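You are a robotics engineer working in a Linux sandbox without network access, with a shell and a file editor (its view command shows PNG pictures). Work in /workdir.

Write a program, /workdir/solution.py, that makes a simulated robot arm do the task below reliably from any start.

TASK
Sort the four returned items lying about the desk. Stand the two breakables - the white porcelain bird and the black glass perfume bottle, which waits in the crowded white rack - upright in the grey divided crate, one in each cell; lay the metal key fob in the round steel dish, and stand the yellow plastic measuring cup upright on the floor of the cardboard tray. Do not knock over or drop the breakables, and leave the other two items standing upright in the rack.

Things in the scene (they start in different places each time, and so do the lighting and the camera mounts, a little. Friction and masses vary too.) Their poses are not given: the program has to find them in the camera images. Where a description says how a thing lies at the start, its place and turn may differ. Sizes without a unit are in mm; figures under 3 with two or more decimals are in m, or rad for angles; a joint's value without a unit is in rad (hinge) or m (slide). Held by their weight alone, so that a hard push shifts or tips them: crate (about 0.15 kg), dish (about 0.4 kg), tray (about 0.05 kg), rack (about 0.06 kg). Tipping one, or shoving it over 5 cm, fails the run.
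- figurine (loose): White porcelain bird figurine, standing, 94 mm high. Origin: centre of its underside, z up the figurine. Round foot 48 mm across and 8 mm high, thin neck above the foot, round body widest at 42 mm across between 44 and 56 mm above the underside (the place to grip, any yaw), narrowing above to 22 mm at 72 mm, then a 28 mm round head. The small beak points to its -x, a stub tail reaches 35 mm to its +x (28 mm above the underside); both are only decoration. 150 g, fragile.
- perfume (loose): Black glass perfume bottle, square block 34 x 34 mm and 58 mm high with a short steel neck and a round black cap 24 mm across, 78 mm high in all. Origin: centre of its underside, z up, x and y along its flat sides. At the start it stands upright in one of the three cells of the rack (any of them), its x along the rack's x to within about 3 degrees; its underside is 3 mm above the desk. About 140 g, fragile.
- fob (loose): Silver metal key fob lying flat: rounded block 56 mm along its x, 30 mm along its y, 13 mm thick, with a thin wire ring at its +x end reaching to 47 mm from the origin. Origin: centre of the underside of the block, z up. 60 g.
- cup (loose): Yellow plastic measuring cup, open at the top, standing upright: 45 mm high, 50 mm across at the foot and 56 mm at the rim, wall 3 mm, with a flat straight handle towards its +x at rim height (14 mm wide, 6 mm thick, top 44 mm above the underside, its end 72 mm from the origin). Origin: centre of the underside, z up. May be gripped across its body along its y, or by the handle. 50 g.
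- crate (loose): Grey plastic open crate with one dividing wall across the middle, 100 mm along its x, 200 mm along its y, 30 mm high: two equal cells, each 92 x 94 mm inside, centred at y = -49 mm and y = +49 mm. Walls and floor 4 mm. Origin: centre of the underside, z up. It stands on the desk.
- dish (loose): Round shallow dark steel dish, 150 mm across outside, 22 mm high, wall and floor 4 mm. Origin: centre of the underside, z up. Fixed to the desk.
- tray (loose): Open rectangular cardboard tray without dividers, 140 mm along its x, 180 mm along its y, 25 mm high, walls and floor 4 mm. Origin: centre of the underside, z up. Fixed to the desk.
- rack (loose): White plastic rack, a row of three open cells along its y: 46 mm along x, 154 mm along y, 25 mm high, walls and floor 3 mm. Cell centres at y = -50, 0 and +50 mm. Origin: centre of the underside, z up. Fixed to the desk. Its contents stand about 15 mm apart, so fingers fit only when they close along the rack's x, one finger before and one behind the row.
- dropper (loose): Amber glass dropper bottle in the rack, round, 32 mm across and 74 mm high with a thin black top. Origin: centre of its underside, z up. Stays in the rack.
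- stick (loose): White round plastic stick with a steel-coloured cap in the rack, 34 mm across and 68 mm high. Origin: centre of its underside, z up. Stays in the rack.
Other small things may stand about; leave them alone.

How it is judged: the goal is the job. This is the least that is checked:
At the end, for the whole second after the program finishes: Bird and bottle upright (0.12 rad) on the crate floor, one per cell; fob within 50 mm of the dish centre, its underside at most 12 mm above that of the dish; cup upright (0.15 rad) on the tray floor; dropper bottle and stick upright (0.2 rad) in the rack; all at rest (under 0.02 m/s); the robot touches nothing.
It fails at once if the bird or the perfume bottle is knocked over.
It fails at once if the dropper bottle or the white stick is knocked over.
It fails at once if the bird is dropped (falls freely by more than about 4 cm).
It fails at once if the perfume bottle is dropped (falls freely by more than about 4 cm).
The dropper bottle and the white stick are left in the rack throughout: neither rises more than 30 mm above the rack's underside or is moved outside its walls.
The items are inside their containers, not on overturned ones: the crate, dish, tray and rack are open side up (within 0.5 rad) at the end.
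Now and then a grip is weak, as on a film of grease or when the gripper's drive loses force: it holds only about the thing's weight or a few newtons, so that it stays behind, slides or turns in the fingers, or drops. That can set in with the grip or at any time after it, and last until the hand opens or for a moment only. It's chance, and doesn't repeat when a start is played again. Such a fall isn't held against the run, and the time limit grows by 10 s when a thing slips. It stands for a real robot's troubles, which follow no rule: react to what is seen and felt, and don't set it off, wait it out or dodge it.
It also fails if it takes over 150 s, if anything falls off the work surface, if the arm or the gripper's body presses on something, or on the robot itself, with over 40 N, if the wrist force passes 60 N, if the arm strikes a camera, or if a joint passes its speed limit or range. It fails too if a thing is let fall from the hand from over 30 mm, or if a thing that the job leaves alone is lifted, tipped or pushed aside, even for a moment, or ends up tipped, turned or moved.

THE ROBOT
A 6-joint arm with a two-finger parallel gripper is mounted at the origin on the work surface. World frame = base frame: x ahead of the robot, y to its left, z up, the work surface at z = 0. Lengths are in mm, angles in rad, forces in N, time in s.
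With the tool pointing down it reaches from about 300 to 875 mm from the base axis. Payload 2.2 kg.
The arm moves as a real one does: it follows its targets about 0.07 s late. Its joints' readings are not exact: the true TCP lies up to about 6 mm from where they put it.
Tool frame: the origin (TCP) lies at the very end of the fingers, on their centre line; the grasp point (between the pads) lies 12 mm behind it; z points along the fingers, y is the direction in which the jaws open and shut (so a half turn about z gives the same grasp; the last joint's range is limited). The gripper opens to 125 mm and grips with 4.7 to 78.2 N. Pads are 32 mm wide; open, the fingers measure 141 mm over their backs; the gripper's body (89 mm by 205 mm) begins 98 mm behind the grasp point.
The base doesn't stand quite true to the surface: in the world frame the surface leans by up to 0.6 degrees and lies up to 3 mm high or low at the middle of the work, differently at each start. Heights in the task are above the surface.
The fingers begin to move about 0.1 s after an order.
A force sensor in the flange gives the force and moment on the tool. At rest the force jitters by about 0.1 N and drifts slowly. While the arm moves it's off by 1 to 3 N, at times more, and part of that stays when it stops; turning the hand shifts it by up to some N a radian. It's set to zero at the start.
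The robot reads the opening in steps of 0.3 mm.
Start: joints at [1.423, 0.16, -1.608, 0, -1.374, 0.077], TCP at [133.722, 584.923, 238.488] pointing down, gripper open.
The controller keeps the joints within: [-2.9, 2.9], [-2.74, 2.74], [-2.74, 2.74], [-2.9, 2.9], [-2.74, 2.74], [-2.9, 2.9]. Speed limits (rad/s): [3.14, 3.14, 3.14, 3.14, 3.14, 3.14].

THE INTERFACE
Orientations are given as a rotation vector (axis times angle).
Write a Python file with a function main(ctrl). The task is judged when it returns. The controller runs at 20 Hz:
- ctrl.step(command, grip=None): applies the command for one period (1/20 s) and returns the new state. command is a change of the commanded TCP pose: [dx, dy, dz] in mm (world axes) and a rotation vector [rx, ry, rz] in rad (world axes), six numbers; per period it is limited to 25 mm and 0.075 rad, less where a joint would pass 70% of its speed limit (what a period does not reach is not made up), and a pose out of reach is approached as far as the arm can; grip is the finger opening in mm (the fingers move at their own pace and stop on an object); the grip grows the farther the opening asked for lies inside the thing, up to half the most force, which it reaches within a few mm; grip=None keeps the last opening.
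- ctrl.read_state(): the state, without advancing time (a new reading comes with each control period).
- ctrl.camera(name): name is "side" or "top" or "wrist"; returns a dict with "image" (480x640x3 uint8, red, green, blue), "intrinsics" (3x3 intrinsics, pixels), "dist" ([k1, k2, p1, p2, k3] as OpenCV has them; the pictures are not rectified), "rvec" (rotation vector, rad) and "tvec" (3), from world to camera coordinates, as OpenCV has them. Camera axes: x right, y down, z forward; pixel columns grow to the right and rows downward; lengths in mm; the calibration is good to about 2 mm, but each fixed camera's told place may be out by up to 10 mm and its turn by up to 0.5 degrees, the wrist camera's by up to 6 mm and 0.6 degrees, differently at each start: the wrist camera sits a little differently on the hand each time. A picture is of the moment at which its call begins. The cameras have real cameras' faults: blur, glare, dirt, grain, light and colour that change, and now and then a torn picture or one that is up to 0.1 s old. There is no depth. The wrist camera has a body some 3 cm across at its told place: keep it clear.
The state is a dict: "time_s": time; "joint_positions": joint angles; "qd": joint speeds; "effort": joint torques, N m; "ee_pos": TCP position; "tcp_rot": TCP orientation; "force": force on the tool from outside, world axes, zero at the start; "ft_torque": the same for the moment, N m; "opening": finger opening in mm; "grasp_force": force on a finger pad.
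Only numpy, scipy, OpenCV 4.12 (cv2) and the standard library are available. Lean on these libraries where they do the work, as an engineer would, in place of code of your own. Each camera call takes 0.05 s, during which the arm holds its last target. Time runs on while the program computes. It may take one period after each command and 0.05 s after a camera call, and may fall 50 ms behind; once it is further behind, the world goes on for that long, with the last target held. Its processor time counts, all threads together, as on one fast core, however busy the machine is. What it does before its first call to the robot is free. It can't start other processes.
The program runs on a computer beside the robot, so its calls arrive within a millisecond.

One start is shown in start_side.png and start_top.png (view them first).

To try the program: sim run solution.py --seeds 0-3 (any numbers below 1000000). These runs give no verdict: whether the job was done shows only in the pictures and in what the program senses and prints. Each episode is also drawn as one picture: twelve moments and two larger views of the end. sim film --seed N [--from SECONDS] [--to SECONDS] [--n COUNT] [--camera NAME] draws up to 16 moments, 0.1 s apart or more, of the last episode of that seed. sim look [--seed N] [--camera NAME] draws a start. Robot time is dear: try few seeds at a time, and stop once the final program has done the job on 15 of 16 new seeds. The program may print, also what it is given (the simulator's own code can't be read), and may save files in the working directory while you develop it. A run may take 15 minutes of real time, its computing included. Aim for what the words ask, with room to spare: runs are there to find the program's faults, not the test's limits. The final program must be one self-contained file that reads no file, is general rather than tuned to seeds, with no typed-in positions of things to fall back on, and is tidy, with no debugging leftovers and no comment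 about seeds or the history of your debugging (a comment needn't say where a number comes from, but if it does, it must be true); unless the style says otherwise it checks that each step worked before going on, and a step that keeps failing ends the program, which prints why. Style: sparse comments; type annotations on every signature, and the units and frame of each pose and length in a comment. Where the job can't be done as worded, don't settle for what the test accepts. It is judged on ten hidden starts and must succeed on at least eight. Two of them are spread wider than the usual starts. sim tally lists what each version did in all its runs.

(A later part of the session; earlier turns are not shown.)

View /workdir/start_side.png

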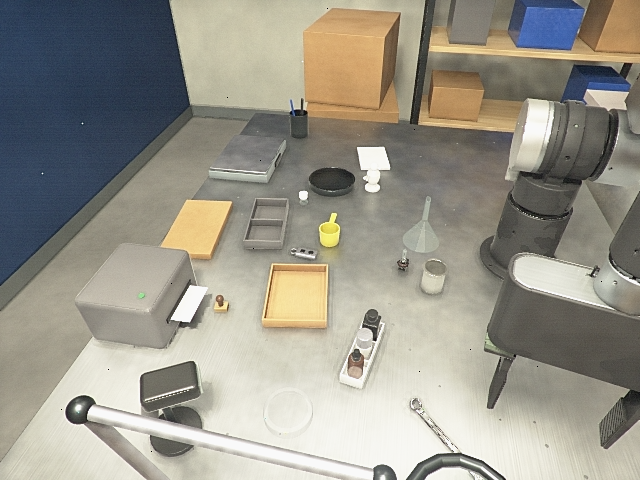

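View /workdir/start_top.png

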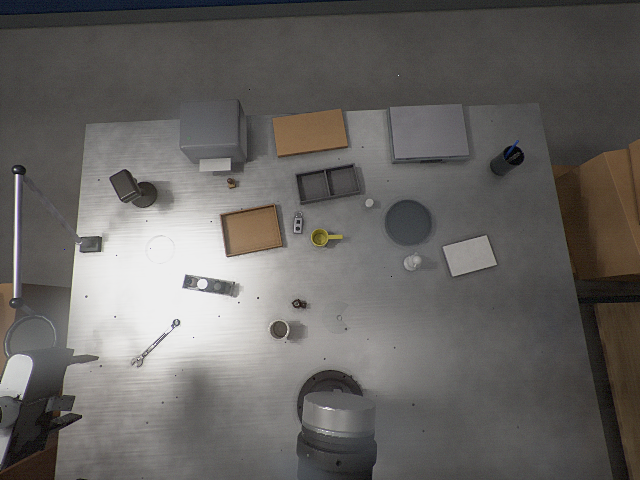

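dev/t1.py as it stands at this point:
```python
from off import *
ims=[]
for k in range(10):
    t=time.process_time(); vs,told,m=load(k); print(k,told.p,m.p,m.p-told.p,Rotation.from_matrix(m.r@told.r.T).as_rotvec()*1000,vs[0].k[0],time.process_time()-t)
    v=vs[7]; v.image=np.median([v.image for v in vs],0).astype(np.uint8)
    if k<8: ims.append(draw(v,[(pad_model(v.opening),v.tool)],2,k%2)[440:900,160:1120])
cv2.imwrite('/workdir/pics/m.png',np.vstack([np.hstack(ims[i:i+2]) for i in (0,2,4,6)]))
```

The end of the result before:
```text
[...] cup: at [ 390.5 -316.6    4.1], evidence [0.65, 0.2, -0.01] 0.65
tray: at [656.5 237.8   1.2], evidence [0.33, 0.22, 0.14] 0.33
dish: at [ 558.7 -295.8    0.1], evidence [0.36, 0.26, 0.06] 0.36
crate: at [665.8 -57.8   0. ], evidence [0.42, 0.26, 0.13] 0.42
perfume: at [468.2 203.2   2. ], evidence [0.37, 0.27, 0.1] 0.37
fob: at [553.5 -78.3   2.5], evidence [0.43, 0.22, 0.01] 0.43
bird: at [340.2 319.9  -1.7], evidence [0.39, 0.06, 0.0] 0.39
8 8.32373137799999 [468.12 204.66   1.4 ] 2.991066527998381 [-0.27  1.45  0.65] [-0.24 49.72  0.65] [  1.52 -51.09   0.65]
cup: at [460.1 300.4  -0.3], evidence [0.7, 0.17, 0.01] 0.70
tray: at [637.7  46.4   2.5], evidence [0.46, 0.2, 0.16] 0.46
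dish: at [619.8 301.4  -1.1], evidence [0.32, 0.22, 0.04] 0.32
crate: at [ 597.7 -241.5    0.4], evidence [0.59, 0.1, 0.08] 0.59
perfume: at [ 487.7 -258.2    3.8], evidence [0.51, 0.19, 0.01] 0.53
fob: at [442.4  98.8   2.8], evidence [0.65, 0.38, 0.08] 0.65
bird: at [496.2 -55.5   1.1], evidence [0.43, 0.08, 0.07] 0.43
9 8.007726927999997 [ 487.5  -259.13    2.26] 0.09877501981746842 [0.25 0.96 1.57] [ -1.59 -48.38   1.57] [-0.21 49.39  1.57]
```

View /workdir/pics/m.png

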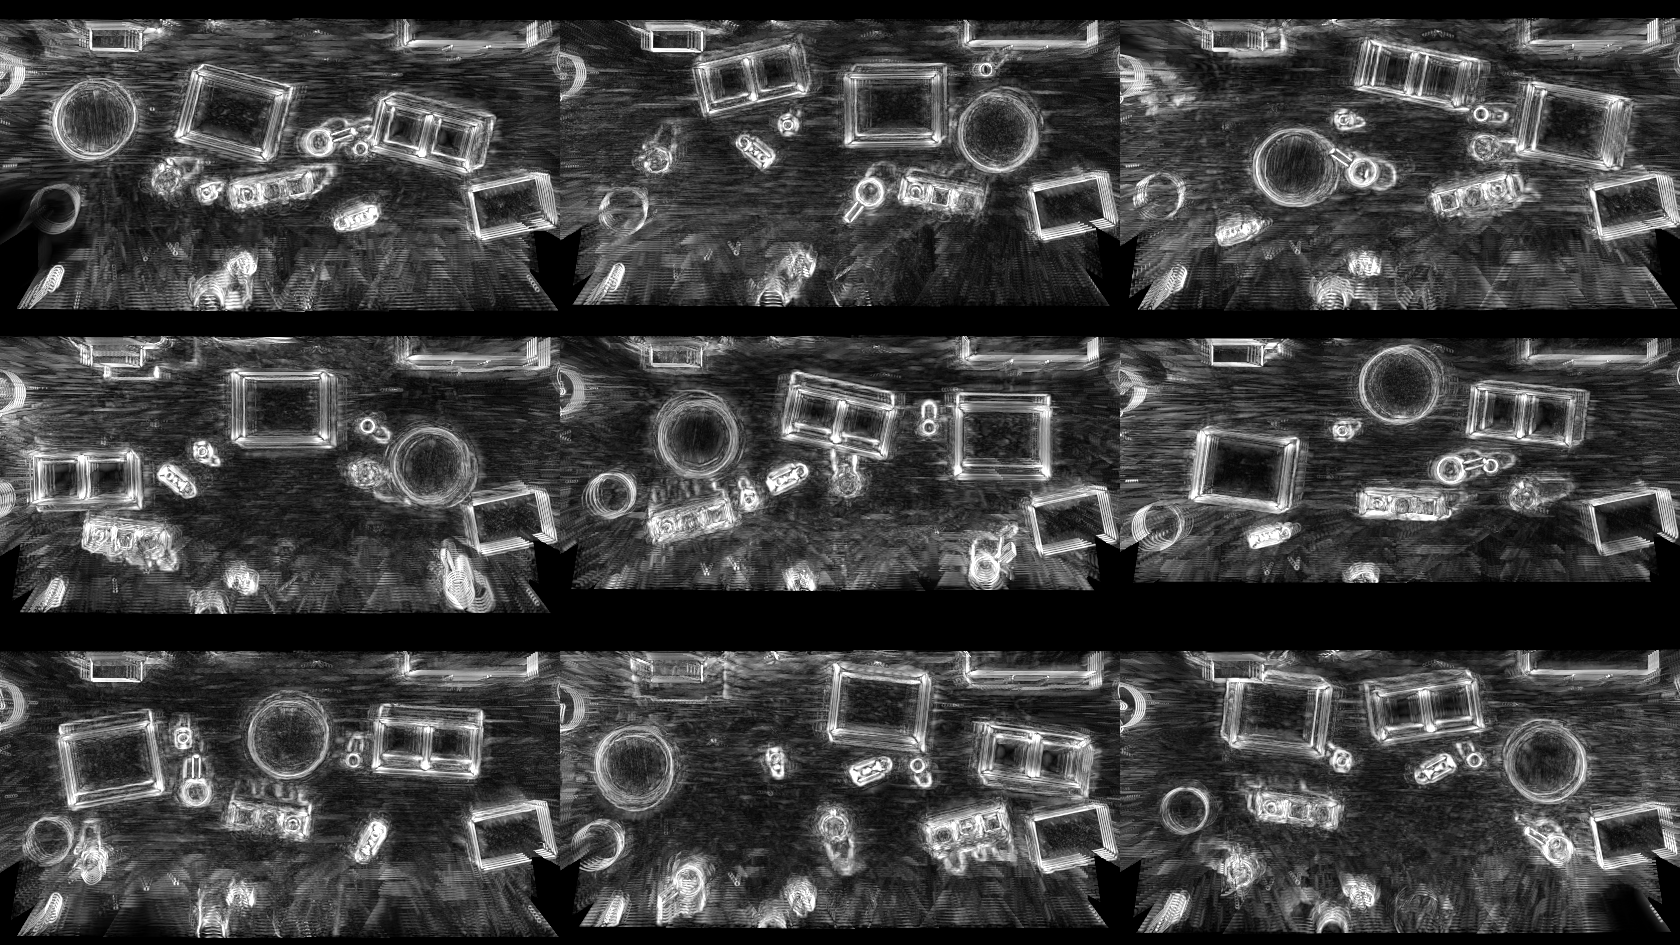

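```bash
cd /workdir/dev; cat > task.py <<'E'


# ---------------------------------------------------------------- the arm

PERIOD = 0.05
FULL_OPEN = 125.0  # mm
WRIST_RANGE = 2.6  # rad of the last joint that the program uses
HOVER = 125.0  # mm of the TCP above the desk, at which the empty hand clears everything


def hand_pose(p: Any, yaw: float) -> Pose:
    """World pose of the tool pointing down at `p` (mm), its x at `yaw`."""
    return Pose(np.array(p, float), Pose.flat(0, 0, 0, yaw).r @ np.diag([1.0, -1.0, -1.0]))


def bearing(p: Array) -> float:
    return float(np.arctan2(p[1], p[0]))


class Arm:
    """Smooth and guarded moves of the TCP (world poses), the gripper and the wrist camera."""

    def __init__(self, ctrl: Any) -> None:
        self.ctrl = ctrl
        self.state = ctrl.read_state()
        self.target = self.pose
        self.mount: Pose | None = None  # camera in the tool frame

    @property
    def pose(self) -> Pose:
        return Pose(np.array(self.state["ee_pos"]), Rotation.from_rotvec(self.state["tcp_rot"]).as_matrix())

    @property
    def opening(self) -> float:
        return float(self.state["opening"])

    def step(self, target: Pose | None = None, grip: float | None = None) -> None:
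        target = target or self.target
        turn = Rotation.from_matrix(target.r @ self.target.r.T).as_rotvec()
        self.state = self.ctrl.step(np.r_[target.p - self.target.p, turn], grip)
        self.target = target

    def wait(self, seconds: float, grip: float | None = None) -> Array:
        """Hold still; returns the mean force (N, world) of the second half of the wait."""
        forces = []
        for _ in range(round(seconds / PERIOD)):
            self.step(grip=grip)
            forces.append(self.state["force"])
        return np.mean(forces[len(forces) // 2:], 0)

    def settle(self) -> None:
        """Wait for rest, and make up for any part of the command that the controller dropped."""
        goal = self.target
        for _ in range(4):
            self.wait(0.25)
            turn = Rotation.from_matrix(goal.r @ self.pose.r.T).magnitude()
            if np.linalg.norm(goal.p - self.pose.p) < 1.5 and turn < 0.006:
                return
            self.wait(0.15)
            self.target = self.pose
            self.move(goal)
        if np.linalg.norm(goal.p - self.pose.p) > 4:
            raise Failure(f"the arm cannot reach {goal.p.round()}")

    def move(self, goal: Pose, speed: float = 400.0, accel: float = 1800.0, grip: float | None = None) -> None:
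        """Move round the base to `goal` (mm/s, mm/s2), turning the hand the way that its joint allows."""
        ends = np.array([(np.hypot(*e.p[:2]), bearing(e.p), e.p[2], wrap(e.yaw - bearing(e.p)))
                         for e in (self.target, goal)])
        leans = [Rotation.from_matrix(hand_pose(e.p, e.yaw).r.T @ e.r).as_rotvec() for e in (self.target, goal)]
        change = ends[1] - ends[0]
        length = np.linalg.norm(change[:3] * (1, ends[:, 0].max(), 1))
        angle = max(abs(change[1] + change[3]), abs(change[3]) / 1.4) + np.linalg.norm(leans[1] - leans[0])
        duration = max(np.pi / 2 * max(length / speed, angle / 1.4), np.pi * np.sqrt(max(length / accel, angle / 7) / 2))
        steps = max(1, int(np.ceil(duration / PERIOD)))
        for share in (1 - np.cos(np.pi * np.arange(1, steps + 1) / steps)) / 2:
            radius, around, z, twist = ends[0] + share * change
            pose = hand_pose((radius * np.cos(around), radius * np.sin(around), z), around + twist)
            pose.r = pose.r @ Rotation.from_rotvec(leans[0] + share * (leans[1] - leans[0])).as_matrix()
            self.step(pose, grip)

    def move_to_height(self, z: float, speed: float = 300.0, accel: float = 1500.0) -> None:
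        self.move(Pose(np.r_[self.target.p[:2], z], self.target.r), speed, accel)

    def descend(self, z: float, speed: float, limit: float) -> bool:
        """Go down to world height `z` (mm) at `speed` (mm/s); stop and return True if pushed back by `limit` (N)."""
        pushes = [float(self.state["force"][2])] * 8
        pace = 0.0
        while self.target.p[2] > z + 0.01:
            left = self.target.p[2] - z
            pace = min(speed, pace + 25, np.sqrt(600 * left))
            self.step(Pose(self.target.p - UP * min(left, pace * PERIOD), self.target.r))
            pushes.append(float(self.state["force"][2]))
            if pushes[-1] - np.median(pushes[-12:-2]) > limit:
                self.step(Pose(np.r_[self.target.p[:2], max(self.pose.p[2], self.target.p[2])], self.target.r))
                return True
        return False

    def snap(self) -> View:
        """A wrist picture with raw edges and the camera pose as told."""
        self.state = self.ctrl.read_state()
        shot = self.ctrl.camera("wrist")
        camera = Pose(np.array(shot["tvec"]), Rotation.from_rotvec(shot["rvec"]).as_matrix()).inv()
        return View(shot["image"], np.array(shot["intrinsics"]), camera, self.pose, self.opening,
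                    edge_field(shot["image"]))

    def prepare(self, view: View) -> View:
        view.camera, view.edges = view.tool @ self.mount, ridges(view.edges)
        view.mask_hand()
        return view

    def look(self) -> View:
        return self.prepare(self.snap())


# ---------------------------------------------------------------- the job

@dataclass
class Grip:
    """How an item is taken. Lengths in mm, heights above its underside."""
    width: float
    tips: float  # height of the fingertips
    slack: float  # added to the opening on the way down
    turns: Sequence[float]  # yaws of the hand that may be used, from the item's x


GRIPS = {
    "perfume": Grip(34, 31, 22, (0, np.pi)),
    "bird": Grip(42, 33, 26, np.arange(24) * np.pi / 12),
    "cup": Grip(56, 18, 20, [flip + d for flip in (0, np.pi) for d in (0, -0.25, 0.25, -0.5, 0.5)]),
    "fob": Grip(30, 2, 18, (0, np.pi)),
}
CONTAINERS = {"perfume": "crate", "bird": "crate", "cup": "tray", "fob": "dish"}
FLOOR = 4.0  # mm, thickness of a container's floor


class Job:
    def __init__(self, ctrl: Any) -> None:
        self.arm = Arm(ctrl)
        self.things: dict[str, Pose] = {}  # world poses

    def say(self, text: str) -> None:
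        print(f"{self.arm.state['time_s']:6.1f} s  {text}")

    def survey(self) -> None:
        arm, views = self.arm, []
        for radius, bearings in ((430, np.linspace(0.92, -0.92, 6)), (610, np.linspace(-0.8, 0.8, 7))):
            for around in bearings:
                arm.move(hand_pose((radius * np.cos(around), radius * np.sin(around), 315), around), 460, 2600)
                arm.wait(0.3)
                views.append(arm.snap())
        arm.mount = calibrate_mount(views, views[0].tool.inv() @ views[0].camera)
        self.map = DeskMap([arm.prepare(v) for v in views], (150, -620), (840, 620), 0.0)
        self.things = find_things(self.map)
        self.clutter = np.max([np.linalg.norm(self.map.layer(z), axis=-1) for z in (12.0, 24.0, 48.0)], 0)
        self.clutter *= self.map.outside(self.others(), 12)
        points = np.array([self.things[n].p for n in ("tray", "dish", "crate", "rack", "cup", "fob", "bird")])
        self.middle = points.mean(0)
        spread = points - self.middle
        self.slope = np.linalg.solve(spread[:, :2].T @ spread[:, :2] + 400 ** 2 * np.eye(2), spread[:, :2].T @ spread[:, 2])
        self.say(f"desk {self.middle.round(1)} {self.slope.round(4)}")

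    def desk(self, p: Array) -> float:
        """World height (mm) of the desk under `p`."""
        return float(self.middle[2] + self.slope @ (p - self.middle)[:2])

    def others(self, name: str = "") -> list[Placed]:
        return [(MODELS[n], pose) for n, pose in self.things.items() if n != name]

    def crowding(self, name: str, hand: Pose, opening: float) -> float:
        """Cost of what lies near the fingers of a hand at world pose `hand`."""
        fingers = hand.apply([(x, s * (opening / 2 + y), 0) for s in (-1, 1)
                              for x in np.linspace(-18, 18, 7) for y in (0, 6, 12, 18)])
        cost = 0.0
        for model, pose in self.others(name):
            if pose.p[2] + model.height > hand.p[2] - 5:
                cost += max(0.0, 15 - model.distance(pose.inv().apply(fingers)).min()) / 10
        cells = (fingers[None, :, :2] - self.map.low) / self.map.CELL
        return cost + 2 * float(np.sort(sample(self.clutter, cells)[0])[-15:].mean())

    def grip_yaw(self, name: str) -> float:
        item, grip = self.things[name], GRIPS[name]
        base = self.things["rack"].yaw + np.pi / 2 if name == "perfume" else item.yaw
        options = []
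        for turn in grip.turns:
            yaw = base + turn
            twist = abs(wrap(yaw - bearing(item.p)))
            if twist < WRIST_RANGE:
                cost = self.crowding(name, hand_pose(item.p + UP * grip.tips, yaw), grip.width + grip.slack)
                skew = abs(np.sin(turn)) if name == "cup" else 0.0
                options.append((cost + 0.1 * twist + 0.5 * skew, yaw))
        return min(options)[1]

    def locate(self, name: str, views: Sequence[View], doubt: float) -> float:
        """Refine a thing's pose, known to about `doubt` (mm); returns the evidence for it."""
        model = MODELS[name]
        near = [o for o in self.others(name) if o[0].height > 40 and np.linalg.norm(o[1].p - self.things[name].p) < 90]
        spread = (doubt, doubt, 1.0, 0, 0, 0.03 if model.period else 0)
        pose, _ = fit(model, self.things[name], views, spread, near)
        score = evidence(model, pose, views, near)
        self.say(f"{name} moved {(pose.p - self.things[name].p).round(1)} {wrap(pose.yaw - self.things[name].yaw):.3f} ev {score:.2f}")
        if score > MIN_EVIDENCE:
            self.things[name] = pose
        return score

    def travel(self, goal: Pose, speed: float = 400.0, accel: float = 1800.0, grip: float | None = None) -> None:
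        self.arm.move(goal, speed, accel, grip)
        self.arm.settle()

    def pick(self, name: str) -> Pose:
        """Grip an item; returns its pose in the tool frame."""
        arm, grip = self.arm, GRIPS[name]
        yaw = self.grip_yaw(name)
        item = self.things[name]
        item.p[2] = self.desk(item.p) + (3 if name == "perfume" else 0)
        turn = yaw - item.yaw
        self.travel(hand_pose(item.p + UP * HOVER, yaw), grip=FULL_OPEN)
        self.locate(name, [arm.look()], 3)
        item = self.things[name]
        opening = grip.width + grip.slack
        self.travel(hand_pose(item.p + UP * (MODELS[name].height + 12), item.yaw + turn), grip=opening + 10)
        self.locate(name, [arm.look()], 1.2)
        item = self.things[name]
        self.travel(hand_pose(np.r_[item.p[:2], arm.target.p[2]], item.yaw + turn), grip=opening)
        if name == "fob":
            if arm.descend(item.p[2] + 9, 80, 6) or not arm.descend(item.p[2] - 10, 12, 3):
                raise Failure("no desk")
            self.say(f"desk felt at {arm.pose.p[2]:.1f}, seen {item.p[2]:.1f} plane {self.desk(item.p):.1f}")
            item.p[2] = arm.pose.p[2]
            arm.move_to_height(item.p[2] + grip.tips)
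        elif arm.descend(item.p[2] + grip.tips, 80, 6):
            raise Failure("the fingers met something")
        before = arm.wait(0.3)
        for width in np.arange(opening - 4, grip.width - 14, -4):
            arm.step(grip=width)
        after = arm.wait(0.4, grip=grip.width - 14)
        self.say(f"gripped {arm.opening:.1f} {arm.state['grasp_force']:.1f} N, side force {(arm.pose.r.T @ (after - before)).round(1)} off {(arm.pose.inv() @ item).p.round(1)}")
        return arm.pose.inv() @ item

    def place(self, name: str, held: Pose) -> None:
        arm, grip = self.arm, GRIPS[name]
        box = self.things[CONTAINERS[name]]
        spot = box.apply((0, {"perfume": -49, "bird": 49}.get(name, 0), 0))
        spot[2] = self.desk(spot) + FLOOR
        arm.look()
        arm.move_to_height(arm.target.p[2] + 8, 60)
        arm.wait(0.25)
        arm.look()
        arm.move_to_height(self.desk(spot) + 115 + held.p[2], 200, 800)
        arm.wait(0.25)
        arm.look()
        yaw = box.yaw + np.pi * round(wrap(bearing(spot) - box.yaw) / np.pi) if name != "fob" else bearing(spot)
        hand = hand_pose(spot, yaw)
        hand.p = spot - hand.r @ held.p
        self.travel(Pose(np.r_[hand.p[:2], arm.target.p[2]], hand.r), 350, 900)
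        arm.look()
        if not arm.descend(hand.p[2] + 10, 110, 6):
            felt = arm.descend(hand.p[2] - 10, 15, 3)
            self.say(f"floor felt {felt} at {arm.pose.p[2] - hand.p[2]:.1f}")
        arm.wait(0.15)
        self.say(f"release {arm.opening:.1f} {arm.state['grasp_force']:.1f}")
        self.things[name] = arm.pose @ held
        for width in np.linspace(grip.width - 2, grip.width + 16, 5):
            arm.step(grip=width)
        arm.wait(0.25)
        arm.move_to_height(self.desk(spot) + HOVER)
        arm.wait(0.3, grip=FULL_OPEN)
        self.locate(name, [arm.look()], 3)
        self.say(f"in box {box.inv().apply(self.things[name].p).round(1)}")

    def run(self) -> None:
        self.survey()
        for name in GRIPS:
            self.place(name, self.pick(name))


def main(ctrl: Any) -> None:
    try:
        Job(ctrl).run()
    except Failure as failure:
        print(f"Stopped: {failure}")
E
cat > rec.py <<'E'


_main = main
def main(ctrl):
    import pickle, time, hashlib
    class P:
        def __init__(s): s.log=[]; s.shots=[]
        def step(s,c,grip=None):
            st=ctrl.step(c,grip); s.log.append(dict(st,grip=grip)); return st
        def read_state(s): return ctrl.read_state()
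        def camera(s,n):
            st=ctrl.read_state(); c=ctrl.camera(n); s.shots.append(dict(c,state=st,name=n)); return c
    p=P()
    try: _main(p)
    finally: pickle.dump((p.shots,p.log),open('/workdir/data/last.pkl','wb'))
E
cat > go.sh <<'E'
#!/bin/bash
cd /workdir; cat dev/vision.py dev/task.py > solution.py; cat solution.py dev/rec.py > dev/run.py
for s in "$@"; do sim run dev/run.py --seeds $s | tee data/r$s.txt | grep -v '^1 run'; mv data/last.pkl data/r$s.pkl; done
E
chmod +x go.sh; time ./go.sh 0
```

```text
seed 0: ran (75.87 s, 7.42 s of it while the program computed)
  peaks (forces smoothed over 0.04 s; joint_speed as a share of its limit): {'wrist_N': 6.5, 'joint_speed': 0.56}
  printed:
    cup: at [544.4 -78.1   6.2], evidence [0.64, 0.22, 0.04] 0.64
    tray: at [597.8 102.9   3.9], evidence [0.44, 0.24, 0.13] 0.44
    dish: at [593.4 361.6  -3.6], evidence [0.24, 0.22, 0.03] 0.24
    crate: at [ 558.4 -291.2    0.9], evidence [0.4, 0.21, 0.09] 0.40
    perfume: at [457.9 -32.    8. ], evidence [0.36, 0.21, 0.2] 0.42
    fob: at [ 393.5 -159.3    6.4], evidence [0.71, 0.34, 0.2] 0.71
    bird: at [467.9 224.2   6.8], evidence [0.32, 0.09, 0.08] 0.32
      12.7 s  desk [514.8  25.2   3.7] [-0.0055 -0.0033]
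      24.0 s  perfume moved [ 2.6 -2.6  1. ] -0.035 ev 0.30
      24.6 s  perfume moved [-0.4 -0.2 -0.8] 0.000 ev 0.32
      27.0 s  gripped 33.9 39.1 N, side force [0.1 0.4 0.6] off [ 0.4  0.7 31.8]
      32.4 s  floor felt True at -0.2
      32.5 s  release 33.9 39.1
      33.9 s  perfume moved [-0.3  2.  -0.9] -0.035 ev 0.42
      33.9 s  in box [ -0.2 -51.6   6.4]
      36.8 s  bird moved [ 2.5 -0.3  0.1] 0.000 ev 0.36
      37.9 s  bird moved [-0.  -0.2  0.3] 0.000 ev 0.38
      40.4 s  gripped 41.0 39.1 N, side force [ 0.1 -0.  -0.6] off [ 0.   0.5 33.7]
      47.7 s  floor felt True at -3.4
      47.9 s  release 41.0 39.1
      49.2 s  bird moved [-0.9  1.9 -0.3] 0.000 ev 0.31
      49.2 s  in box [ 0.6 47.   4.1]
      51.2 s  cup moved [ 1.6 -2.6 -1.1] 0.000 ev 0.67
      51.9 s  cup moved [-0.2 -0.7 -0.4] 0.004 ev 0.64
      54.1 s  gripped 53.2 39.0 N, side force [-0.1  0.1  0.5] off [-0.4 -0.1 17.8]
      59.1 s  floor felt True at 0.7
      59.2 s  release 53.2 38.9
      60.6 s  cup moved [-0.7  0.9 -1.4] -0.008 ev 0.76
      60.6 s  in box [ 0.4 -0.5  2.4]
      62.5 s  fob moved [ 0.8 -2.1 -1.2] -0.008 ev 0.79
      63.3 s  fob moved [-0.4 -0.6 -1.1] -0.007 ev 0.60
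      64.9 s  desk felt at 2.6, seen 2.6 plane 5.0
      66.1 s  gripped 29.8 39.1 N, side force [ 0.2 -0.1 -0. ] off [-0.  -0.4  1.5]
      72.9 s  floor felt True at 5.0
      73.1 s  release 29.8 39.1
      74.5 s  fob moved [-0.8  0.5 -0. ] -0.007 ev 0.43
      74.5 s  in box [-0.1  0.7 14.6]
seed 0 drawn, picture: /workdir/pics/film_13_0.png

real	1m22.162s
user	0m0.037s
sys	0m0.024s
```

View /workdir/pics/film_13_0.png

```bash
cd /workdir/dev; cat > sheet.py <<'E'
import sys,pickle,cv2,numpy as np
shots,log=pickle.load(open(f'/workdir/data/r{sys.argv[1]}.pkl','rb'))
a,b=float(sys.argv[2]),float(sys.argv[3])
ims=[]
for c in shots:
    if a<=c['state']['time_s']<=b:
        im=c['image'][...,::-1].astype(np.float32); im=((im/np.percentile(im,97)).clip(0,1)**.8*255).astype(np.uint8)
        im=cv2.resize(im[:430],None,fx=.6,fy=.6,interpolation=cv2.INTER_AREA); cv2.putText(im,f"{c['state']['time_s']:.1f}",(5,20),0,.6,(0,0,255),2); ims.append(im)
ims=ims[:30]
while len(ims)%5: ims.append(ims[0]*0)
cv2.imwrite('/workdir/pics/m.png',np.vstack([np.hstack(ims[i:i+5]) for i in range(0,len(ims),5)]))
E
python3 sheet.py 0 14 100
```

View /workdir/pics/m.png

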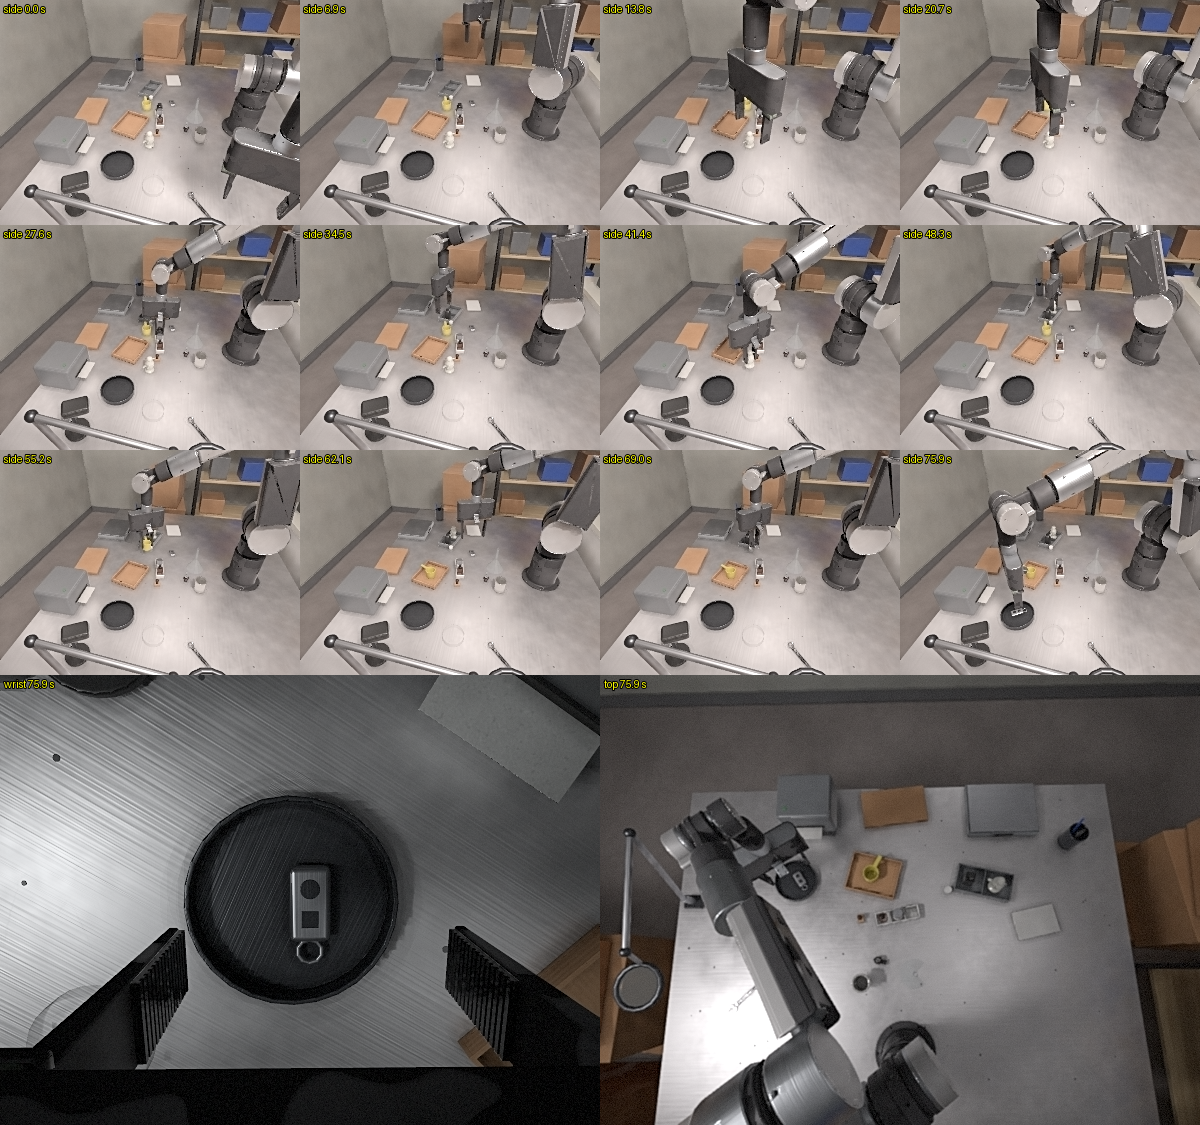

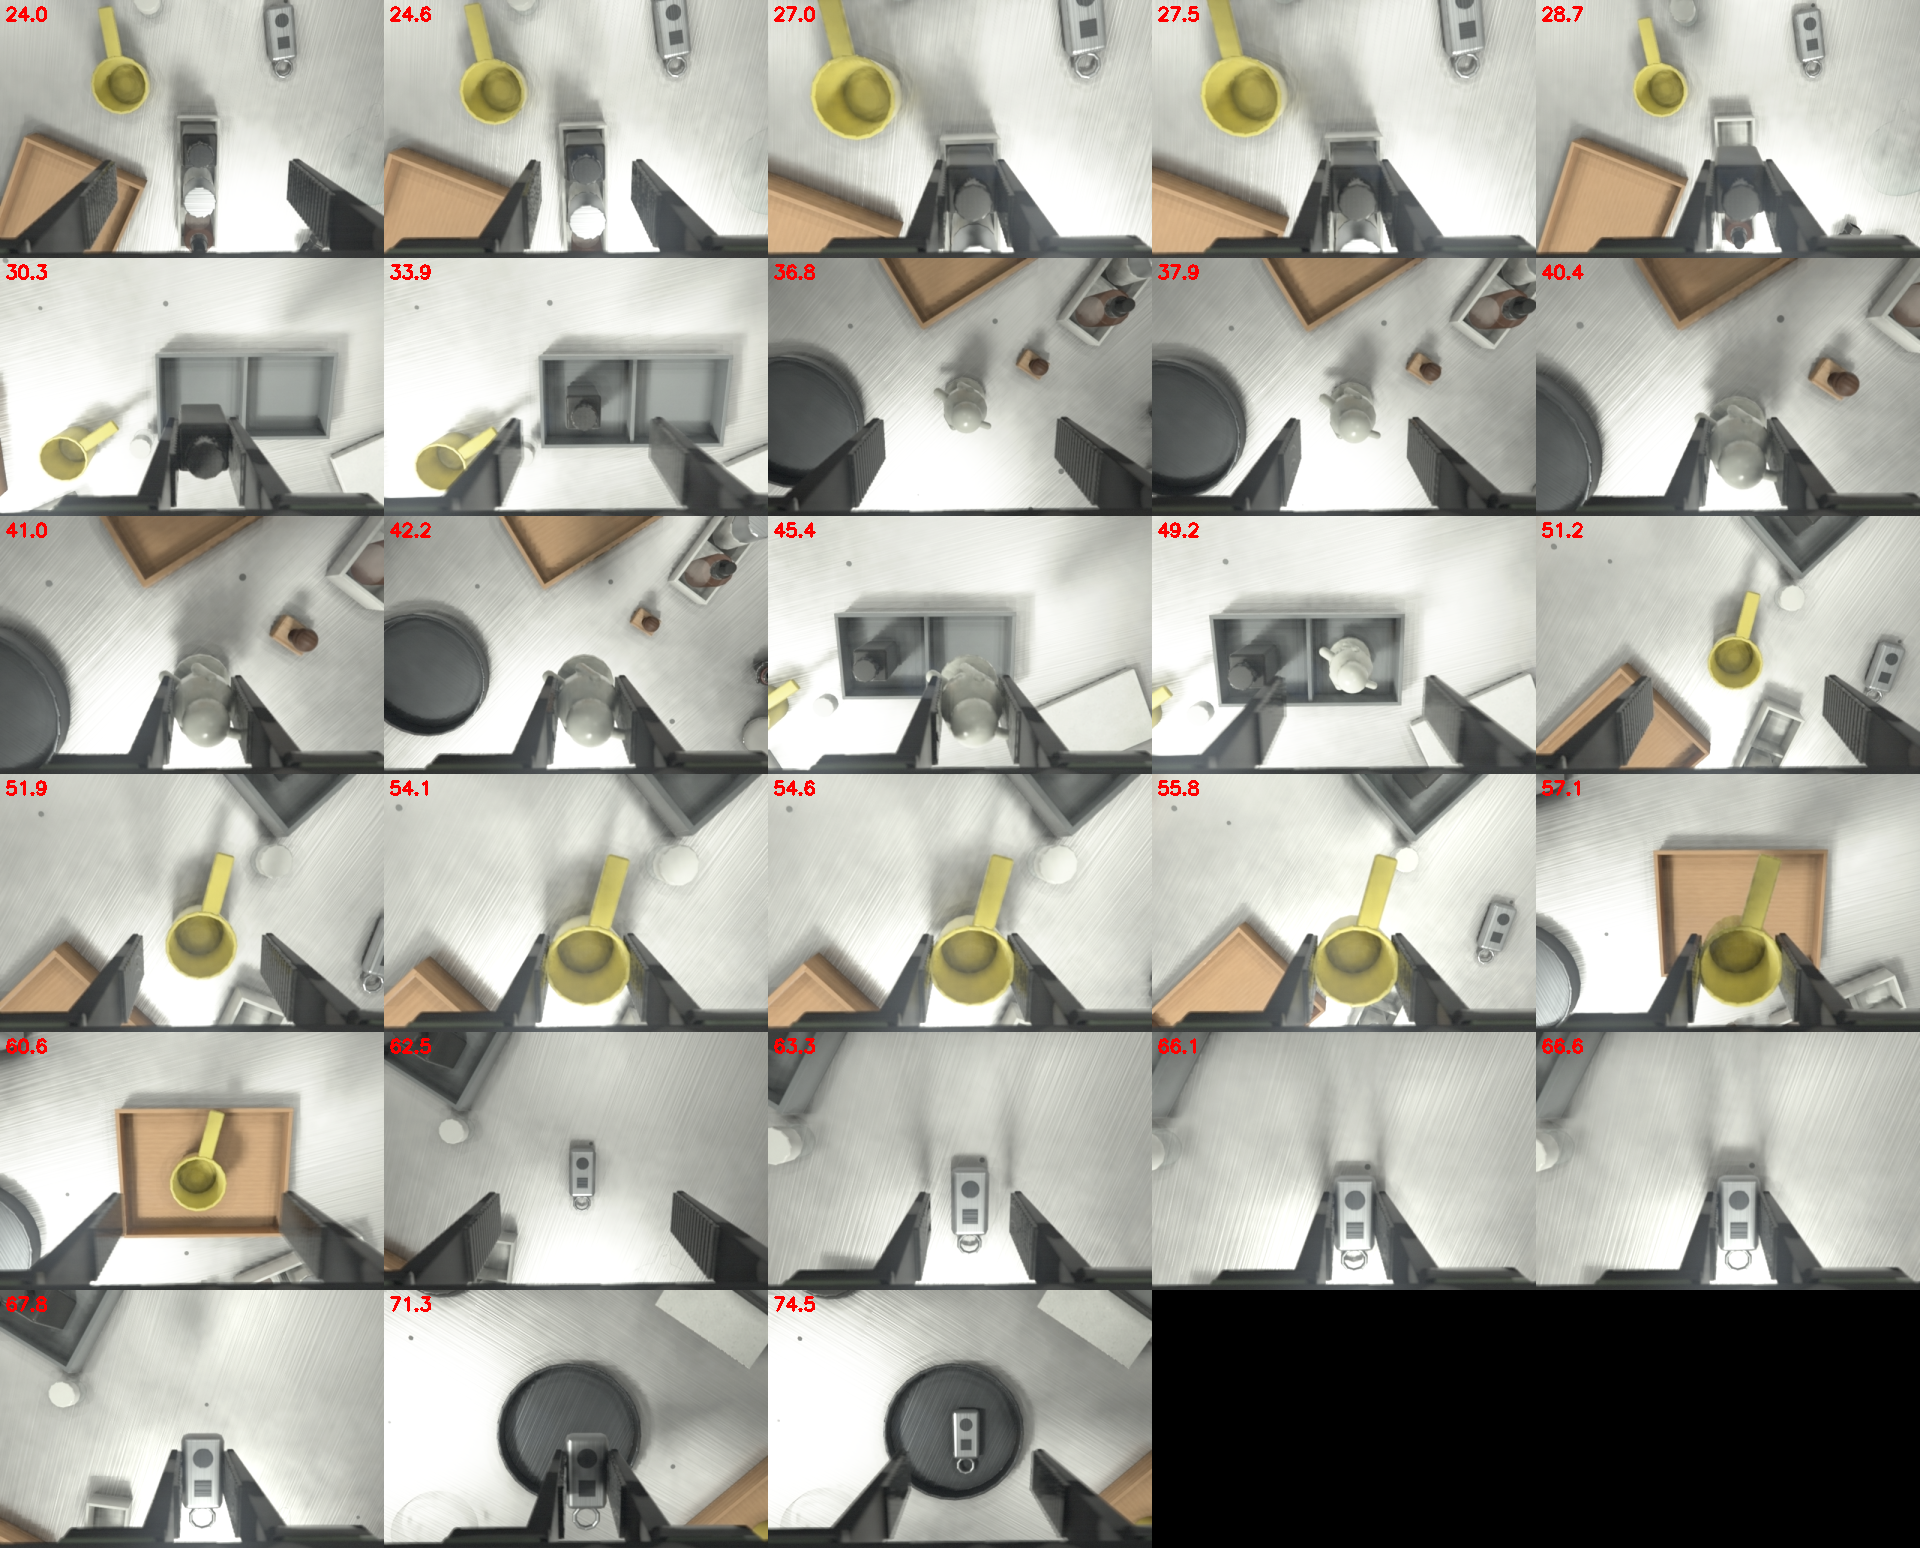

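```bash
cd /workdir/dev; cat > go.sh <<'E'
#!/bin/bash
cd /workdir; cat dev/vision.py dev/task.py > solution.py
one(){ s=$1; cat solution.py dev/rec.py | sed "s/last.pkl/r$s.pkl/" > dev/run$s.py; sim run dev/run$s.py --seeds $s > data/r$s.txt 2>&1; rm dev/run$s.py; }
export -f one; printf '%s\n' "$@" | xargs -P 3 -I{} bash -c 'one {}'
for s in "$@"; do grep -v '^1 run' data/r$s.txt; done
E
time ./go.sh 1 2 3 4 5 6 | grep -v evidence
```

```text
seed 1: ran (75.14 s, 7.79 s of it while the program computed)
  peaks (forces smoothed over 0.04 s; joint_speed as a share of its limit): {'wrist_N': 9.17, 'joint_speed': 0.47}
  printed:
      12.7 s  desk [535.6   3.4   2.7] [-0.0021 -0.0028]
      24.4 s  perfume moved [ 1.4 -1.1 -2.4] -0.036 ev 0.44
      25.5 s  perfume moved [ 0.3  0.4 -2.8] -0.007 ev 0.49
      27.9 s  gripped 34.7 38.4 N, side force [ 0.4 -0.1  0.3] off [-0.3  0.3 31.3]
      34.5 s  floor felt True at -4.8
      34.7 s  release 34.7 38.4
      36.1 s  perfume moved [-0.6  0.6 -0.8] -0.028 ev 0.51
      36.1 s  in box [  0.  -48.8   0.5]
      37.6 s  bird moved [ 3.6  0.2 -0.3] 0.000 ev 0.25
      38.7 s  bird moved [ 0.2  0.1 -0. ] 0.000 ev 0.37
      41.2 s  gripped 41.0 39.1 N, side force [ 0.6 -0.   0.1] off [-0.2  0.4 33.7]
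      46.5 s  floor felt True at -1.4
      46.6 s  release 41.0 39.1
      48.0 s  bird moved [-1.3  1.  -0.2] 0.000 ev 0.45
      48.0 s  in box [-0.2 50.8  4.2]
      49.9 s  cup moved [ 0.5 -0.2 -2. ] -0.007 ev 0.68
      50.7 s  cup moved [ 0.8 -0.  -1.4] 0.004 ev 0.62
      52.8 s  gripped 53.5 39.0 N, side force [ 0.2  0.1 -0.9] off [ 0.1  0.6 18.8]
      58.2 s  floor felt True at -3.5
      58.4 s  release 53.5 39.0
      59.8 s  cup moved [-0.7  1.  -1.2] 0.001 ev 0.82
      59.8 s  in box [-0.1  1.4 -1.9]
      61.3 s  fob moved [ 1.9 -1.2  0.3] -0.009 ev 0.40
      62.1 s  fob moved [1.4 0.4 0.4] -0.006 ev 0.45
      64.4 s  desk felt at 1.3, seen 3.0 plane 2.3
      65.6 s  gripped 29.8 39.1 N, side force [0.3 0.  0.6] off [0.5 0.3 1.6]
      72.2 s  floor felt True at -1.8
      72.3 s  release 29.8 39.1
      73.8 s  fob moved [-0.8  1.6 -0.4] 0.001 ev 0.62
      73.8 s  in box [-0.3  1.3  2.9]
seed 1 drawn, picture: /workdir/pics/film_16_1.png
seed 2: ran (75.47 s, 7.67 s of it while the program computed)
  peaks (forces smoothed over 0.04 s; joint_speed as a share of its limit): {'wrist_N': 10.45, 'joint_speed': 0.34}
  printed:
      12.7 s  desk [510.5  -8.7   1.1] [-0.0018  0.006 ]
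      24.4 s  perfume moved [ 1.8  0.4 -0.7] 0.012 ev 0.50
      25.1 s  perfume moved [ 0.3 -0.6  0.2] 0.011 ev 0.28
      28.0 s  gripped 33.9 39.1 N, side force [ 0.1 -0.2 -0.6] off [-0.6 -0.3 30.8]
      33.8 s  floor felt True at 2.0
      34.0 s  release 33.9 39.1
      35.3 s  perfume moved [-1.9 -0.4 -2.6] 0.001 ev 0.39
      35.3 s  in box [  0.6 -48.9   4.3]
      36.7 s  bird moved [ 0.9 -0.1  0.2] 0.000 ev 0.46
      37.7 s  bird moved [ 0.2 -0.1  0.3] 0.000 ev 0.46
      40.3 s  gripped 41.0 39.1 N, side force [-0.   0.   0.3] off [-0.5 -0.  33.6]
      45.3 s  floor felt True at 1.6
      45.4 s  release 41.0 39.1
      46.8 s  bird moved [-0.7  0.3 -0.1] 0.000 ev 0.56
      46.8 s  in box [-0.5 48.9  5.8]
      48.4 s  cup moved [ 0.6  0.2 -1.8] -0.005 ev 0.79
      49.2 s  cup moved [ 0.  -0.2 -0.7] -0.003 ev 0.74
      51.3 s  gripped 54.8 39.0 N, side force [-0.1  0.5 -0.1] off [-0.3 -0.4 18.7]
      57.7 s  floor felt True at -1.6
      57.9 s  release 54.8 39.0
      59.3 s  cup moved [-0.7 -0.  -1.1] -0.001 ev 0.79
      59.3 s  in box [-0.1  0.2  3.4]
      63.0 s  fob moved [ 1.1  1.2 -0. ] 0.016 ev 0.81
      63.9 s  fob moved [0.1 0.1 0.1] 0.003 ev 0.57
      65.6 s  desk felt at 2.7, seen 3.5 plane 3.4
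      66.8 s  gripped 29.8 39.1 N, side force [0.1 0.3 0.6] off [ 0.3 -0.1  2.6]
      72.5 s  floor felt True at -0.3
      72.7 s  release 29.8 39.1
      74.1 s  fob moved [-0.9 -0.4 -0.2] 0.001 ev 0.74
      74.1 s  in box [-0.1 -0.4  2.7]
seed 2 drawn, picture: /workdir/pics/film_15_2.png
seed 3: ran (77.88 s, 7.08 s of it while the program computed)
  peaks (forces smoothed over 0.04 s; joint_speed as a share of its limit): {'wrist_N': 10.58, 'joint_speed': 0.41}
  printed:
      12.7 s  desk [480.1  12.    0.5] [0.0025 0.0016]
      22.1 s  perfume moved [ 2.6  0.1 -1. ] -0.011 ev 0.42
      22.7 s  perfume moved [ 0.2  0.1 -0.7] 0.038 ev 0.36
      25.2 s  gripped 34.2 38.3 N, side force [-0.   0.4 -0. ] off [-0.  -0.  31.2]
      30.9 s  floor felt True at -0.1
      31.0 s  release 34.2 38.3
      32.4 s  perfume moved [-1.8  0.6 -2.6] -0.035 ev 0.39
      32.4 s  in box [ -1.2 -48.4   1.9]
      35.0 s  bird moved [ 0.6 -2.9 -0.2] 0.000 ev 0.29
      36.0 s  bird moved [ 0.1 -0.3 -0.4] 0.000 ev 0.25
      38.5 s  gripped 41.0 39.1 N, side force [-0.7 -0.3  0.2] off [-0.  -0.6 33.7]
      45.9 s  floor felt True at 0.8
      46.0 s  release 41.0 39.1
      47.4 s  bird moved [-1.8 -0.7 -1.1] 0.000 ev 0.20
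      47.4 s  in box [-0.9 48.3  4.4]
      52.0 s  cup moved [-0.5 -2.6  0.1] -0.002 ev 0.29
      52.8 s  cup moved [ 0.5 -0.5  0.1] 0.002 ev 0.27
      54.9 s  gripped 55.1 39.0 N, side force [ 0.2  0.2 -1.2] off [-0.2 -0.7 18.8]
      61.4 s  floor felt True at 4.3
      61.6 s  release 55.1 38.9
      63.0 s  cup moved [-0.8  0.3 -4.2] -0.001 ev 0.68
      63.0 s  in box [ 0.  -0.1  4.4]
      64.4 s  fob moved [ 2.3 -1.9 -0. ] -0.015 ev 0.83
      65.3 s  fob moved [ 1.1 -0.   0.3] -0.003 ev 0.71
      67.1 s  desk felt at -0.1, seen 1.1 plane 0.9
      68.3 s  gripped 29.8 39.1 N, side force [-0.  -0.4  0.6] off [ 0.3 -0.4  2.5]
      74.9 s  floor felt True at -1.1
      75.1 s  release 29.8 39.1
      76.5 s  fob moved [-0.3  0.7 -0.4] -0.015 ev 0.54
      76.5 s  in box [0.6 0.3 1.7]
seed 3 drawn, picture: /workdir/pics/film_14_3.png
seed 4: ran (71.08 s, 6.72 s of it while the program computed)
  peaks (forces smoothed over 0.04 s; joint_speed as a share of its limit): {'wrist_N': 11.08, 'joint_speed': 0.55}
  printed:
      12.7 s  desk [500.2   8.1   5.5] [-0.0028 -0.0003]
      21.9 s  perfume moved [1.  0.1 0.6] 0.011 ev 0.30
      22.6 s  perfume moved [0.2 0.3 0.4] -0.008 ev 0.28
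      24.9 s  gripped 33.9 39.0 N, side force [ 0.   0.  -0.5] off [-0.2 -0.6 31.5]
      31.2 s  floor felt True at 1.5
      31.4 s  release 33.9 39.0
      32.7 s  perfume moved [-1.2  0.7 -1.9] 0.024 ev 0.35
      32.7 s  in box [  0.5 -49.7   4.3]
      33.7 s  bird moved [ 1.  -0.8 -0.6] 0.000 ev 0.24
      34.2 s  bird moved [ 0.  -0.  -0.5] 0.000 ev 0.33
      36.8 s  gripped 41.0 39.1 N, side force [0.4 0.2 0.3] off [-0.4 -0.  33.5]
      41.7 s  floor felt True at -0.7
      41.9 s  release 41.0 39.1
      43.2 s  bird moved [-1.1  0.8 -0.3] 0.000 ev 0.36
      43.2 s  in box [ 0.3 48.2  3.8]
      45.2 s  cup moved [ 0.5 -1.3 -1.4] 0.009 ev 0.59
      46.0 s  cup moved [ 0.1 -0.5 -1. ] -0.002 ev 0.56
      48.1 s  gripped 53.2 39.0 N, side force [-0.3 -0.4 -0.2] off [-0.4  0.3 18.6]
      53.5 s  floor felt True at -1.9
      53.7 s  release 53.2 39.0
      55.1 s  cup moved [-0.9  1.  -1.4] -0.007 ev 0.92
      55.1 s  in box [-0.2  0.9  2.4]
      57.9 s  fob moved [ 2.2 -0.2  0.6] 0.035 ev 0.53
      58.7 s  fob moved [ 0.7 -0.8  0.1] 0.004 ev 0.59
      60.5 s  desk felt at 4.4, seen 6.2 plane 5.5
      61.7 s  gripped 29.8 39.1 N, side force [0.1 0.2 0.7] off [-0.3 -0.7  1.3]
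      68.1 s  floor felt True at -0.9
      68.3 s  release 29.8 39.1
      69.7 s  fob moved [-1.5 -0.8 -0.6] -0.001 ev 0.63
      69.7 s  in box [-0.8 -0.2  2.7]
seed 4 drawn, picture: /workdir/pics/film_17_4.png
seed 5: ran (73.83 s, 7.48 s of it while the program computed)
  peaks (forces smoothed over 0.04 s; joint_speed as a share of its limit): {'wrist_N': 12.64, 'joint_speed': 0.55}
  printed:
      12.7 s  desk [520.4  -1.7   2.4] [-0.0027  0.0068]
      24.2 s  perfume moved [ 2.5 -1.2 -1.2] -0.014 ev 0.35
      24.9 s  perfume moved [ 0.3 -0.1 -0.9] -0.000 ev 0.24
      27.2 s  gripped 33.9 39.1 N, side force [-0.6  0.4 -0.7] off [ 0.4  0.5 31.6]
      33.0 s  floor felt True at -0.5
      33.2 s  release 33.9 39.1
      34.5 s  perfume moved [-0.8  1.4  0.4] -0.008 ev 0.29
      34.5 s  in box [  0.1 -50.8   6.5]
      35.6 s  bird moved [ 0.5 -0.6 -1.4] 0.000 ev 0.37
      36.2 s  bird moved [-0.1  0.1 -1.4] 0.000 ev 0.38
      38.7 s  gripped 41.0 39.1 N, side force [-0.1  0.3 -0.3] off [-0.   0.6 33.6]
      43.9 s  floor felt True at -1.6
      44.0 s  release 41.0 39.1
      45.4 s  bird moved [-0.5  1.1 -0.2] 0.000 ev 0.31
      45.4 s  in box [-0.3 47.8  4.1]
      47.3 s  cup moved [ 1.2 -0.4 -1.8] 0.008 ev 0.59
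      48.0 s  cup moved [ 0.1 -0.1 -1.8] 0.001 ev 0.60
      50.1 s  gripped 53.2 39.0 N, side force [ 0.3  0.7 -0.4] off [-0.6 -0.1 18. ]
      56.4 s  floor felt True at -2.5
      56.5 s  release 53.2 38.9
      57.9 s  cup moved [-0.4 -0.2 -1.3] -0.006 ev 0.73
      57.9 s  in box [-0.2  0.6  0.1]
      60.4 s  fob moved [ 1.8 -0.6 -0.2] -0.004 ev 0.86
      61.3 s  fob moved [ 0.5  0.  -0.6] -0.000 ev 0.67
      63.0 s  desk felt at 2.5, seen 3.8 plane 4.7
      64.2 s  gripped 29.8 39.0 N, side force [-0.  -0.   0.5] off [0.7 0.4 1.7]
      70.9 s  floor felt True at -0.5
      71.0 s  release 29.8 39.1
      72.5 s  fob moved [-0.4  0.9  0. ] -0.003 ev 0.60
      72.5 s  in box [0.3 1.6 3. ]
seed 5 drawn, picture: /workdir/pics/film_18_5.png
seed 6: ran (77.19 s, 6.59 s of it while the program computed)
  peaks (forces smoothed over 0.04 s; joint_speed as a share of its limit): {'wrist_N': 8.68, 'joint_speed': 0.34}
  printed:
      12.7 s  desk [497.9  56.9   5.3] [-0.001   0.0005]
      22.5 s  perfume moved [ 0.8 -1.   0.3] -0.047 ev 0.35
      23.1 s  perfume moved [ 0.8 -0.7 -2.1] -0.027 ev 0.41
      25.6 s  gripped 34.7 37.6 N, side force [ 0.3  0.6 -0.9] off [ 0.1 -0.7 31.7]
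      31.6 s  floor felt True at -2.0
      31.7 s  release 34.7 37.6
      33.1 s  perfume moved [-0.5  0.2 -1.4] -0.026 ev 0.47
      33.1 s  in box [ -0.6 -48.9   2.6]
      36.4 s  bird moved [ 3.3 -0.5 -0.8] 0.000 ev 0.34
      37.0 s  bird moved [ 0.   0.  -0.1] 0.000 ev 0.37
      39.5 s  gripped 41.0 39.1 N, side force [-0.2  0.1  0.2] off [-0.5 -0.4 33.7]
      47.9 s  floor felt True at -2.3
      48.1 s  release 41.0 39.1
      49.4 s  bird moved [-0.7  0.4 -0.8] 0.000 ev 0.45
      49.4 s  in box [-0.3 49.   2.9]
      52.1 s  cup moved [ 2.3 -0.7 -0.7] 0.001 ev 0.49
      52.8 s  cup moved [ 0.4 -0.3 -1.1] -0.000 ev 0.50
      55.4 s  gripped 54.8 39.0 N, side force [ 0.5  0.5 -0.2] off [ 0.5 -0.1 17.4]
      60.6 s  floor felt True at -1.3
      60.8 s  release 54.8 38.9
      62.2 s  cup moved [-1.   0.1 -1.4] 0.005 ev 0.90
      62.2 s  in box [-1.1  0.3  0. ]
      65.1 s  fob moved [ 0.5 -1.   0.1] -0.020 ev 0.52
      65.9 s  fob moved [ 0.8 -0.9 -0.2] 0.002 ev 0.49
      67.6 s  desk felt at 3.7, seen 5.3 plane 5.3
      68.8 s  gripped 29.8 39.0 N, side force [0.  0.2 0.7] off [ 0.8 -0.2  1.3]
      74.2 s  floor felt True at -1.7
      74.4 s  release 29.8 39.0
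      75.8 s  fob moved [-1.4  0.5  0.1] -0.006 ev 0.57
      75.8 s  in box [-1.   0.4  3.6]
seed 6 drawn, picture: /workdir/pics/film_19_6.png

real	3m4.378s
user	0m0.268s
sys	0m0.049s
```

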